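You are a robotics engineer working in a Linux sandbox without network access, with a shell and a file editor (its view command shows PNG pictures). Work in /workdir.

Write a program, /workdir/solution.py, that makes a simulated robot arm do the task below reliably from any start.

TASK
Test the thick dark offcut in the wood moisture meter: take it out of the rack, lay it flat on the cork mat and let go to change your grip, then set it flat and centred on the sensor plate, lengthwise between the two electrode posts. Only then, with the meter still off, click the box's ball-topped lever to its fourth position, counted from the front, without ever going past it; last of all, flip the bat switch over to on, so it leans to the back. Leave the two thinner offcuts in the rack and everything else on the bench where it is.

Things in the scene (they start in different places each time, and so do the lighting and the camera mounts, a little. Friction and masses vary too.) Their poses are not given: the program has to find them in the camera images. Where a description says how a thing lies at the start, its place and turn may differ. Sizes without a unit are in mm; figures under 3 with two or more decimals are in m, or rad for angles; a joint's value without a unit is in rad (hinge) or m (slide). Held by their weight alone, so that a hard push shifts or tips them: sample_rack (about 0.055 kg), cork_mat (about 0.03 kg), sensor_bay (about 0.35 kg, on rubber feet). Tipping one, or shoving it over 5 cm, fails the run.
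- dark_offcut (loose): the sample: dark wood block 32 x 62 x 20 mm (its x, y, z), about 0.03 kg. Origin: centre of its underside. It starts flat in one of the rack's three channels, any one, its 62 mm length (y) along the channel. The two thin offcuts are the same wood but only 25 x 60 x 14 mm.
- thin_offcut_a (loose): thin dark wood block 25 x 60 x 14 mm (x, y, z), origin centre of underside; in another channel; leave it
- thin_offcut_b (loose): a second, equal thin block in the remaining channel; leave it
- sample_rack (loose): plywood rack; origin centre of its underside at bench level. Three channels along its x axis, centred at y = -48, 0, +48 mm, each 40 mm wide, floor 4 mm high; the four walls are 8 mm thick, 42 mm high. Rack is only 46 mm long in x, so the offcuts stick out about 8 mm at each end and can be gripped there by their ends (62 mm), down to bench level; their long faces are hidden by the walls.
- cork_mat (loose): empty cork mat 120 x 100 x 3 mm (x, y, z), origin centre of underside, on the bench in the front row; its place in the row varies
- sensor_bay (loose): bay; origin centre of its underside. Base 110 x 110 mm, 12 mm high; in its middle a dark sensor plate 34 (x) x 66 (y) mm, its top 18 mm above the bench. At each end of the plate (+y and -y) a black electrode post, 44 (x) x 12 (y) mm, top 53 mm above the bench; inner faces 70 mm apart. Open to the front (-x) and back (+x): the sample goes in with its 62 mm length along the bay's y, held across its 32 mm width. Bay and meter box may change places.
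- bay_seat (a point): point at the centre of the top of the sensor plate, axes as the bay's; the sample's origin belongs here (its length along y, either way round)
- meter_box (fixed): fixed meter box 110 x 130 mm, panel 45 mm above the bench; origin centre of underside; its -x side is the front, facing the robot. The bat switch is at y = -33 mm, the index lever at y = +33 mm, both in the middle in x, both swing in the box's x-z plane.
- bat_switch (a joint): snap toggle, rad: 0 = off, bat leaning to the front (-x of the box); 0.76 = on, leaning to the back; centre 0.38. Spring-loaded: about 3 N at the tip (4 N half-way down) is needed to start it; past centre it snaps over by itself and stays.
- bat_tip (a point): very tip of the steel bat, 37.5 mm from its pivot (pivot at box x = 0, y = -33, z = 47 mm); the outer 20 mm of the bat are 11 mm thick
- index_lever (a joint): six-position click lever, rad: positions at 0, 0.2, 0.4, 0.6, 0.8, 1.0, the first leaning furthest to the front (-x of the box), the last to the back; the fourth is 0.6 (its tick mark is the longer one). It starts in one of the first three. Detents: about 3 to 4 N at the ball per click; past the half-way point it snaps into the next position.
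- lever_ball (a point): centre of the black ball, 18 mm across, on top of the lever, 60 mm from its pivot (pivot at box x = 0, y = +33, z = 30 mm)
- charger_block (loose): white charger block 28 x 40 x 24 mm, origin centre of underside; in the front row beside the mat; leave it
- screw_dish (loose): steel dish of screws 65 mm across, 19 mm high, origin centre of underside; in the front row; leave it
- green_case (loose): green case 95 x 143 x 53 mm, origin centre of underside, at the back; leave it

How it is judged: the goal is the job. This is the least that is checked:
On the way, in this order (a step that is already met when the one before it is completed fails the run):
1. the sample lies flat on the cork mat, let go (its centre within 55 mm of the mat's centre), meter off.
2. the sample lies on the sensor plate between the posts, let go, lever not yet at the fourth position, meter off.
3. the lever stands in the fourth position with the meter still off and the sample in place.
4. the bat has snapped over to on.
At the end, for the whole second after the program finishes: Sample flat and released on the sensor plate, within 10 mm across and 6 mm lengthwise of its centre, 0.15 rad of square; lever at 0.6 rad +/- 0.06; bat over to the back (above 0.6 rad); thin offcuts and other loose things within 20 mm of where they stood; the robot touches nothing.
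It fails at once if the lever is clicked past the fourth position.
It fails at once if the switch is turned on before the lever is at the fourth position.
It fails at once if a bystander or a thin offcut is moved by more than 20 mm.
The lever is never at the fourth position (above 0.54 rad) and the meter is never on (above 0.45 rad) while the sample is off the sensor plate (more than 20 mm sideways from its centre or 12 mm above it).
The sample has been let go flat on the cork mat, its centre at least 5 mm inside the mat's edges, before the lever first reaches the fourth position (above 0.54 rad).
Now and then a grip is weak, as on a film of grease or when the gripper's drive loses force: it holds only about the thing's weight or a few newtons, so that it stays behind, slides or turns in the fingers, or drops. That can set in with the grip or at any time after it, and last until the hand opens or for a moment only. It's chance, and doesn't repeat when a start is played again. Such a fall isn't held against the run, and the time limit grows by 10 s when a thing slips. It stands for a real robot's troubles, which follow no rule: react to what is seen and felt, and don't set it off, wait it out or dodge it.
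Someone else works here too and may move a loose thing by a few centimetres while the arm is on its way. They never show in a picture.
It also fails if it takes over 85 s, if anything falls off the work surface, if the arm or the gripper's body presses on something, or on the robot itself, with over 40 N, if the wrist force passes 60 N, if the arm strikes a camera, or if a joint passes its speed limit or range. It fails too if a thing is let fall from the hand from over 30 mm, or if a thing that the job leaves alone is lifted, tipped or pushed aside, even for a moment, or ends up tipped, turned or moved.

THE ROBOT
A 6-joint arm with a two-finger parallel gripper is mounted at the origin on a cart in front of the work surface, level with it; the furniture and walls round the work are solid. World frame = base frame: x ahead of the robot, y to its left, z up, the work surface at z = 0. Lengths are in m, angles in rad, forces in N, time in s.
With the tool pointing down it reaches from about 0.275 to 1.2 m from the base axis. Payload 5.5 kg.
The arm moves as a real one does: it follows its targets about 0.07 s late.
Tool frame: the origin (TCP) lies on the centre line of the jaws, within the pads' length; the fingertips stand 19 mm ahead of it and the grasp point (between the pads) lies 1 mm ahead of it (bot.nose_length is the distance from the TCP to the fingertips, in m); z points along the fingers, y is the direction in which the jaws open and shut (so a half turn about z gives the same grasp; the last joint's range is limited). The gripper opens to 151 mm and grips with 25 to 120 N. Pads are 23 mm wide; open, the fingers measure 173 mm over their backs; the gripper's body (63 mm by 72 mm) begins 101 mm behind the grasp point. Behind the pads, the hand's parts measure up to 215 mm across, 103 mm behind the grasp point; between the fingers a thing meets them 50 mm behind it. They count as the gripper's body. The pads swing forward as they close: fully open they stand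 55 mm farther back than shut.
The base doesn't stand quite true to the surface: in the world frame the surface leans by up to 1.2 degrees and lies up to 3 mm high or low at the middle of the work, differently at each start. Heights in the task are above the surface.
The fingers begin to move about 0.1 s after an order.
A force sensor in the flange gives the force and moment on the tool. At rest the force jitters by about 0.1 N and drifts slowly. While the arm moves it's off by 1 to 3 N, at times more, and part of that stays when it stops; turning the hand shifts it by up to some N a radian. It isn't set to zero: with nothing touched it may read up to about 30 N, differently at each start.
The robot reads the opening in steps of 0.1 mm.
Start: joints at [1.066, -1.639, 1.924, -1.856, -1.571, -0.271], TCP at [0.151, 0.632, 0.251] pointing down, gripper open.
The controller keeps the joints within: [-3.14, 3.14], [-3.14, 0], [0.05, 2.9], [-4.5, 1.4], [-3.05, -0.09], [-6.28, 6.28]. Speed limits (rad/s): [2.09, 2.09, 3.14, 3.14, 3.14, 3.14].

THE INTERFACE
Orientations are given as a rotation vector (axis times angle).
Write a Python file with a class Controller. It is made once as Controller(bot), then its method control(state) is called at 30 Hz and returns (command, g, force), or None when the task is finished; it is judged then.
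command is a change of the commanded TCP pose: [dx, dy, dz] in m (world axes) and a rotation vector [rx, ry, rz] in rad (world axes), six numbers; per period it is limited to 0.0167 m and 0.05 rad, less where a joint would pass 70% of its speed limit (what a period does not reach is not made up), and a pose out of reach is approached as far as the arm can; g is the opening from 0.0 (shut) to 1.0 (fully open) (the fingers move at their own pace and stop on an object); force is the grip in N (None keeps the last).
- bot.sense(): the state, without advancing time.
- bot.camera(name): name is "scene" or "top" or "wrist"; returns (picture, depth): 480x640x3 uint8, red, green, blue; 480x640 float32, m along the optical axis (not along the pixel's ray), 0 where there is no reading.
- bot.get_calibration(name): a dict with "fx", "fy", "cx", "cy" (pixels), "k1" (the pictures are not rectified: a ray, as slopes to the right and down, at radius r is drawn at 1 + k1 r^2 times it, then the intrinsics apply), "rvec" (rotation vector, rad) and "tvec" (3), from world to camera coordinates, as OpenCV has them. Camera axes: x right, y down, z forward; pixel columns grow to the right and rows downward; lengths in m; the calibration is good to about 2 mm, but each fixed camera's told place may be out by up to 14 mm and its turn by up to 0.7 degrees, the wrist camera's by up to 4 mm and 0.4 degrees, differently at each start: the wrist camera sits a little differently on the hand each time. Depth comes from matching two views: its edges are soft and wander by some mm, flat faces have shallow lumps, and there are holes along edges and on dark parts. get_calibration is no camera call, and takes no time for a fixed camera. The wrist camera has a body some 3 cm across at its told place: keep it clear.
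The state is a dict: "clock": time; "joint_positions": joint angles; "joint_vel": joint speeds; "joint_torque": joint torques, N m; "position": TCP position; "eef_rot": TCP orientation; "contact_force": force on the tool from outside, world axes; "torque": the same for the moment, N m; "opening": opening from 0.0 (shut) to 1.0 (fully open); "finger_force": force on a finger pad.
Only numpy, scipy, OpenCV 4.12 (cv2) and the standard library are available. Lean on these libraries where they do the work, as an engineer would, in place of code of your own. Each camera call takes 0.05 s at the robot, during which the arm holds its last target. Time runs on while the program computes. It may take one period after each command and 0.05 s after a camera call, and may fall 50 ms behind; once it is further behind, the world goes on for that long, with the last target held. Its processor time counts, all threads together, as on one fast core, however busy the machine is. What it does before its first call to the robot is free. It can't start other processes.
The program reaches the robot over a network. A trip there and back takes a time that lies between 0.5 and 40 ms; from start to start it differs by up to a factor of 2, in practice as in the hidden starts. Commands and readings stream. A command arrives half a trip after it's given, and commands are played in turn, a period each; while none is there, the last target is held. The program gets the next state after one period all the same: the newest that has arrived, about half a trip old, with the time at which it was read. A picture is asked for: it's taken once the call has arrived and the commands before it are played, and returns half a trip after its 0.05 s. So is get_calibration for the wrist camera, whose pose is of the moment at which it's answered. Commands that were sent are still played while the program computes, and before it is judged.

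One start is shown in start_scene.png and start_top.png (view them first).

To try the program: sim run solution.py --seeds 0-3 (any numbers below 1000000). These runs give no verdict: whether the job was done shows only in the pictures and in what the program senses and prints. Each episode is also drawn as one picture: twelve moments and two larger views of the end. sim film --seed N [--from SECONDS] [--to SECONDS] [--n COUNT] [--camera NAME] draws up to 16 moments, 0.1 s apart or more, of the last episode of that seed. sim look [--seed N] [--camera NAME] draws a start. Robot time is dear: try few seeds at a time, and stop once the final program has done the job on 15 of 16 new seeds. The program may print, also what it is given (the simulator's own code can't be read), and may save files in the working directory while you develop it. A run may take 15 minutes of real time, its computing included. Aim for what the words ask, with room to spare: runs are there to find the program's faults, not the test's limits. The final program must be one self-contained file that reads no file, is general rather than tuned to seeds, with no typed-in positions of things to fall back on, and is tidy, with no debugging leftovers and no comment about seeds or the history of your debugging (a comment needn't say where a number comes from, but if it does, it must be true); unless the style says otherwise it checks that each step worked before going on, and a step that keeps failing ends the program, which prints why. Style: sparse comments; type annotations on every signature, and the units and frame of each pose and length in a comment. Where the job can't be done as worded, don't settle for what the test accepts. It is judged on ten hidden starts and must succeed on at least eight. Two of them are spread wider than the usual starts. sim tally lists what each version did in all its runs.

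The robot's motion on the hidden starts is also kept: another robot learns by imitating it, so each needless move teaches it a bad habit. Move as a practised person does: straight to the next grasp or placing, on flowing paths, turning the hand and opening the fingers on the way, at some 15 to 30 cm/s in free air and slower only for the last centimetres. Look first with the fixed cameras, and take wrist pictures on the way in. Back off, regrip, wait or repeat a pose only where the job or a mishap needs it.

View /workdir/start_scene.png

View /workdir/start_top.png

```bash
cd /workdir; ls -la; sim --help; sim run --help; sim look --help; sim film --help; nproc; python3 -V
```

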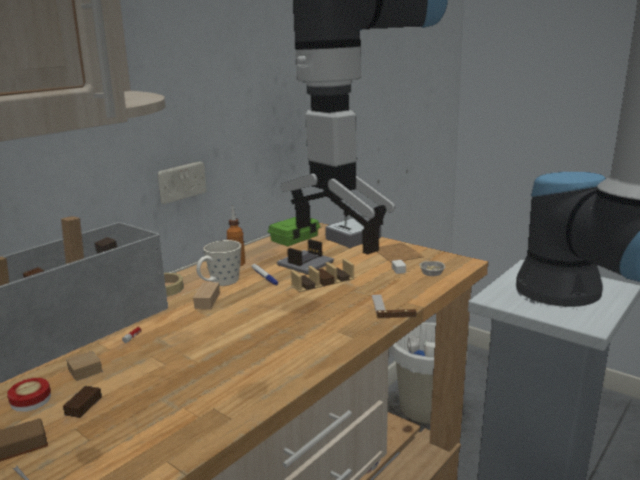

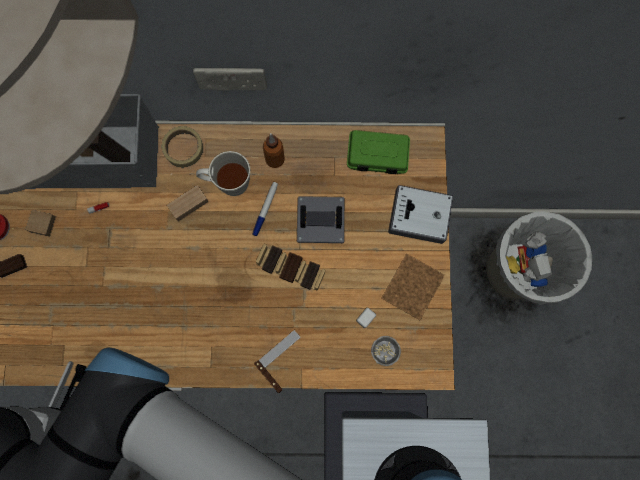

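```text
total 908
drwxr-xr-x  3 agent agent   4096 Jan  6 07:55 .
drwxr-xr-x 23 root  root    4096 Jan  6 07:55 ..
drwxr-xr-x  2 agent agent   4096 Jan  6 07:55 pics
-rw-r--r--  1 agent agent 444455 Jan  1  1970 start_scene.png
-rw-r--r--  1 agent agent 470775 Jan  1  1970 start_top.png
usage: sim [-h] {run,look,film,tally} ...

positional arguments:
  {run,look,film,tally}

options:
  -h, --help            show this help message and exit
usage: sim run [-h] [--seeds SEEDS] [--film] program

positional arguments:
  program

options:
  -h, --help     show this help message and exit
  --seeds SEEDS
  --film
usage: sim look [-h] [--seed SEED] [--camera CAMERA]

options:
  -h, --help       show this help message and exit
  --seed SEED
  --camera CAMERA
usage: sim film [-h] [--seed SEED] [--from START] [--to STOP] [--n N]
                [--camera CAMERA]

options:
  -h, --help       show this help message and exit
  --seed SEED
  --from START
  --to STOP
  --n N
  --camera CAMERA
4
Python 3.13.15
```

```bash
cd /workdir; for s in 1 2 3 4; do sim look --seed $s --camera top; done; sim look --seed 1 --camera wrist; sim look --seed 1; ls pics; sim tally; python3 -c "import matplotlib; print(1)"; pip list 2>/dev/null
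```

```text
picture: /workdir/pics/look_1.png
picture: /workdir/pics/look_2.png
picture: /workdir/pics/look_3.png
picture: /workdir/pics/look_4.png
picture: /workdir/pics/look_5.png
picture: /workdir/pics/look_6.png
look_1.png
look_2.png
look_3.png
look_4.png
look_5.png
look_6.png
no runs yet
Traceback (most recent call last):
  File "<string>", line 1, in <module>
    import matplotlib; print(1)
    ^^^^^^^^^^^^^^^^^
ModuleNotFoundError: No module named 'matplotlib'
```

```bash
cd /workdir; python3 -c "
import cv2,numpy as np
I=[cv2.imread(f'pics/look_{i}.png') for i in range(1,7)]
print([i.shape for i in I])
cv2.imwrite('m.png',np.vstack([np.hstack(I[0:2]),np.hstack(I[2:4]),np.hstack(I[4:6])]))"
```

View /workdir/m.png

```text
[(480, 640, 3), (480, 640, 3), (480, 640, 3), (480, 640, 3), (480, 640, 3), (480, 640, 3)]
```

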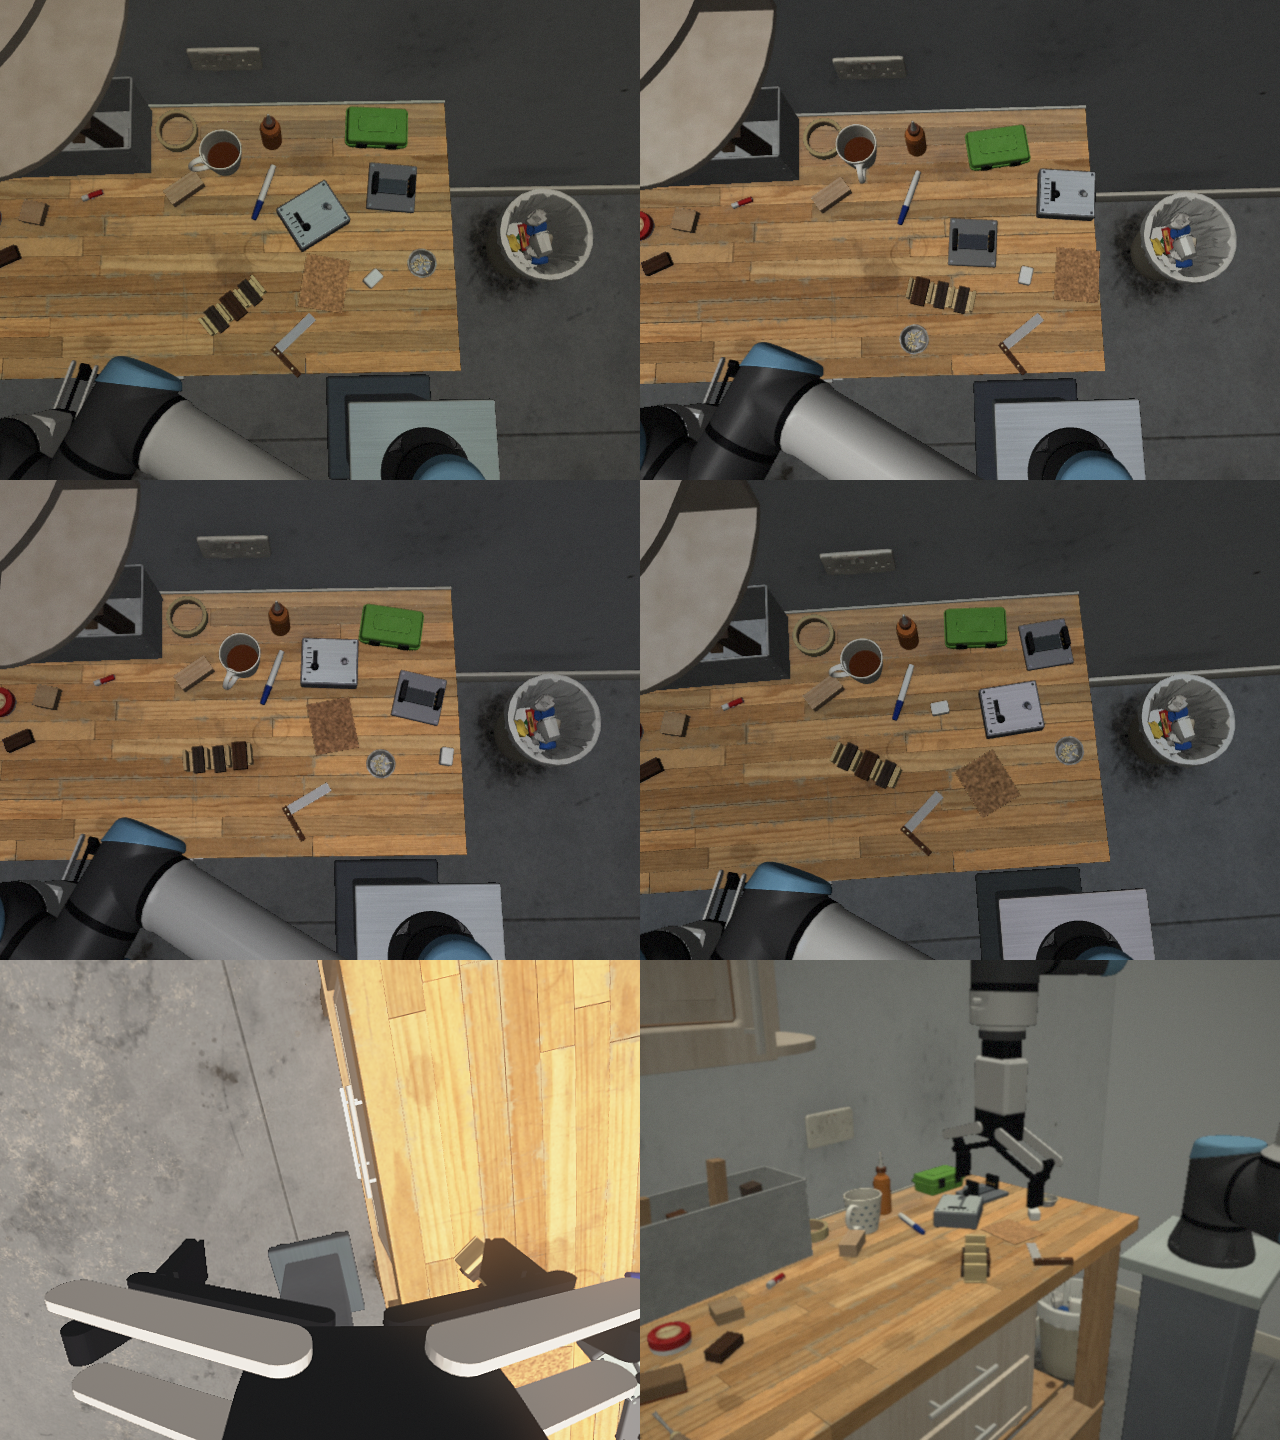

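```bash
cd /workdir; mkdir -p data; cat > cap.py <<'E'
import pickle,time,os,numpy as np
class Controller:
    def __init__(s,bot):
        s.bot=bot
    def control(s,st):
        d={'state':st}
        for n in('top','scene','wrist'):
            d[n]=s.bot.camera(n)+(s.bot.get_calibration(n),)
        k=len([f for f in os.listdir('/workdir/data') if f.startswith('c')])
        fn='/workdir/data/c%02d_%d.pkl'%(k,int(abs(d['top'][2]['tvec'][0])*1e6))
        pickle.dump(d,open(fn,'wb'))
        print(fn,s.bot.nose_length,st,[d[n][2] for n in('top','scene','wrist')] if k==0 else '')
        return None
E
time sim run cap.py --seeds 0-0; ls data
```

```text
seed 0: ran (1.55 s)
  peaks (forces smoothed over 0.04 s; joint_speed as a share of its limit): {'wrist_N': 0.05, 'joint_speed': 0.0}
  printed:
    /workdir/data/c00_265068.pkl 0.019 {'clock': 0.0, 'joint_positions': array([ 1.06599653, -1.6387016 ,  1.92420659, -1.85629874, -1.5708    ,
           -0.27100895]), 'joint_vel': array([ 1.47415399e-04, -1.83183828e-04, -4.73280446e-04, -2.90655798e-04,
           -4.86847543e-04, -7.82172170e-05]), 'joint_torque': array([ 7.83333437e-02, -4.13208406e+01, -4.70462236e+01, -4.50311986e+00,
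           -2.03251633e-02,  1.53049253e-03]), 'position': array([0.15059839, 0.63232564, 0.25100732]), 'eef_rot': array([ 2.46536317e+00,  1.94719318e+00, -1.50154157e-06]), 'contact_force': array([  9.77678277,  18.70812838, -31.33082906]), 'torque': array([ 0.49225196, -0.59890156, -0.20329291]), 'finger_force': 0.0, 'opening': 1.0001591511936339} [{'fx': 611.4200152028144, 'fy': 611.4200152028144, 'cx': 309.6829227935553, 'cy': 236.70938447967578, 'k1': -0.008216768111820759, 'rvec': array([ 2.0991106 , -2.12300977,  0.20318522]), 'tvec': array([0.26506857, 0.53677093, 1.29059226])}, {'fx': 579.8334031912433, 'fy': 579.8334031912433, 'cx': 316.96118605224166, 'cy': 236.54361855734962, 'k1': -0.056890943408520404, 'rvec': array([ 0.73293066, -2.18174852,  1.48810595]), 'tvec': array([0.52454705, 0.09900271, 1.31363022])}, {'fx': 341.75192612002985, 'fy': 341.75192612002985, 'cx': 319.296079049346, 'cy': 245.1031291973137, 'k1': -0.03158908030927403, 'rvec': array([-2.80927027,  0.32932667,  0.05299504]), 'tvec': array([0.01702158, 0.55613683, 0.65988518])}]
1 run
c00_265068.pkl

real	0m3.343s
user	0m0.024s
sys	0m0.005s
```

```bash
cd /workdir; sed -i 's/len(\[f for.*$/1/; s/print(fn,.*/print(fn)/' cap.py; sim run cap.py --seeds 1-23 | grep -E "data|ran" | paste - - ; cat > u.py <<'E'
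import pickle,glob,numpy as np,cv2
from scipy.spatial.transform import Rotation as Ro
np.set_printoptions(precision=4,suppress=True,linewidth=160)
def cloud(dep,c):
    v,u=np.mgrid[:480,:640]
    x=(u-c['cx'])/c['fx'];y=(v-c['cy'])/c['fy'];a,b=x,y
    for _ in range(5):
        f=1+c['k1']*(a*a+b*b);a=x/f;b=y/f
    P=np.stack([a*dep,b*dep,dep],-1);R=Ro.from_rotvec(c['rvec']).as_matrix()
    return (P-c['tvec'])@R
E
python3 -c "
from u import *
d=pickle.load(open(glob.glob('data/c00*')[0],'rb'))
for n in ('top','scene','wrist'):
    c=d[n][2];R=Ro.from_rotvec(c['rvec']).as_matrix();print(n,-R.T@c['tvec'],R)
st=d['state'];T=Ro.from_rotvec(st['eef_rot']).as_matrix();print(T,T.T@(-R.T@c['tvec']-st['position']),T.T@R.T)
im,dep,c=d['top'];P=cloud(dep,c)
z=np.clip((P[...,2]+.02)/.1,0,1);h=cv2.applyColorMap((z*255).astype('u1'),cv2.COLORMAP_TURBO);h[dep==0]=0
o=np.vstack([im[110:400,150:480,::-1],h[110:400,150:480]]);cv2.imwrite('m.png',cv2.resize(o,None,fx=3,fy=3,interpolation=0))
"
```

View /workdir/m.png

```text
seed 1: ran (1.59 s)	    /workdir/data/c01_262611.pkl
seed 2: ran (1.58 s)	    /workdir/data/c01_266236.pkl
seed 3: ran (1.55 s)	    /workdir/data/c01_247934.pkl
seed 4: ran (1.61 s)	    /workdir/data/c01_284028.pkl
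seed 5: ran (1.55 s)	    /workdir/data/c01_266180.pkl
seed 6: ran (1.61 s)	    /workdir/data/c01_223174.pkl
seed 7: ran (1.61 s)	    /workdir/data/c01_227904.pkl
seed 8: ran (1.6 s)	    /workdir/data/c01_281644.pkl
seed 9: ran (1.57 s)	    /workdir/data/c01_225670.pkl
seed 10: ran (1.61 s)	    /workdir/data/c01_245500.pkl
seed 11: ran (1.55 s)	    /workdir/data/c01_241128.pkl
seed 12: ran (1.57 s)	    /workdir/data/c01_242852.pkl
seed 13: ran (1.54 s)	    /workdir/data/c01_274460.pkl
seed 14: ran (1.61 s)	    /workdir/data/c01_257721.pkl
seed 15: ran (1.55 s)	    /workdir/data/c01_227867.pkl
seed 16: ran (1.61 s)	    /workdir/data/c01_228656.pkl
seed 17: ran (1.6 s)	    /workdir/data/c01_268666.pkl
seed 18: ran (1.61 s)	    /workdir/data/c01_236655.pkl
seed 19: ran (1.56 s)	    /workdir/data/c01_257193.pkl
seed 20: ran (1.57 s)	    /workdir/data/c01_226965.pkl
seed 21: ran (1.59 s)	    /workdir/data/c01_243845.pkl
seed 22: ran (1.57 s)	    /workdir/data/c01_238911.pkl
seed 23: ran (1.59 s)	    /workdir/data/c01_208244.pkl
top [0.2703 0.2476 1.3746] [[-0.0102 -0.9999 -0.0107]
 [-0.9797  0.0122 -0.2   ]
 [ 0.2002  0.0084 -0.9797]]
scene [-0.344   1.2497  0.5748] [[-0.7834 -0.6207 -0.0317]
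 [-0.197   0.2964 -0.9345]
 [ 0.5895 -0.7258 -0.3545]]
wrist [0.1533 0.7171 0.4553] [[ 0.9729 -0.2314 -0.0005]
 [-0.2198 -0.9251  0.3096]
 [-0.0721 -0.3011 -0.9509]]
[[ 0.2317  0.9728  0.    ]
 [ 0.9728 -0.2317 -0.    ]
 [-0.      0.     -1.    ]] [ 0.0831 -0.017  -0.2043] [[ 0.0003 -0.9509 -0.3096]
 [ 1.      0.0005 -0.0004]
 [ 0.0005 -0.3096  0.9509]]
```

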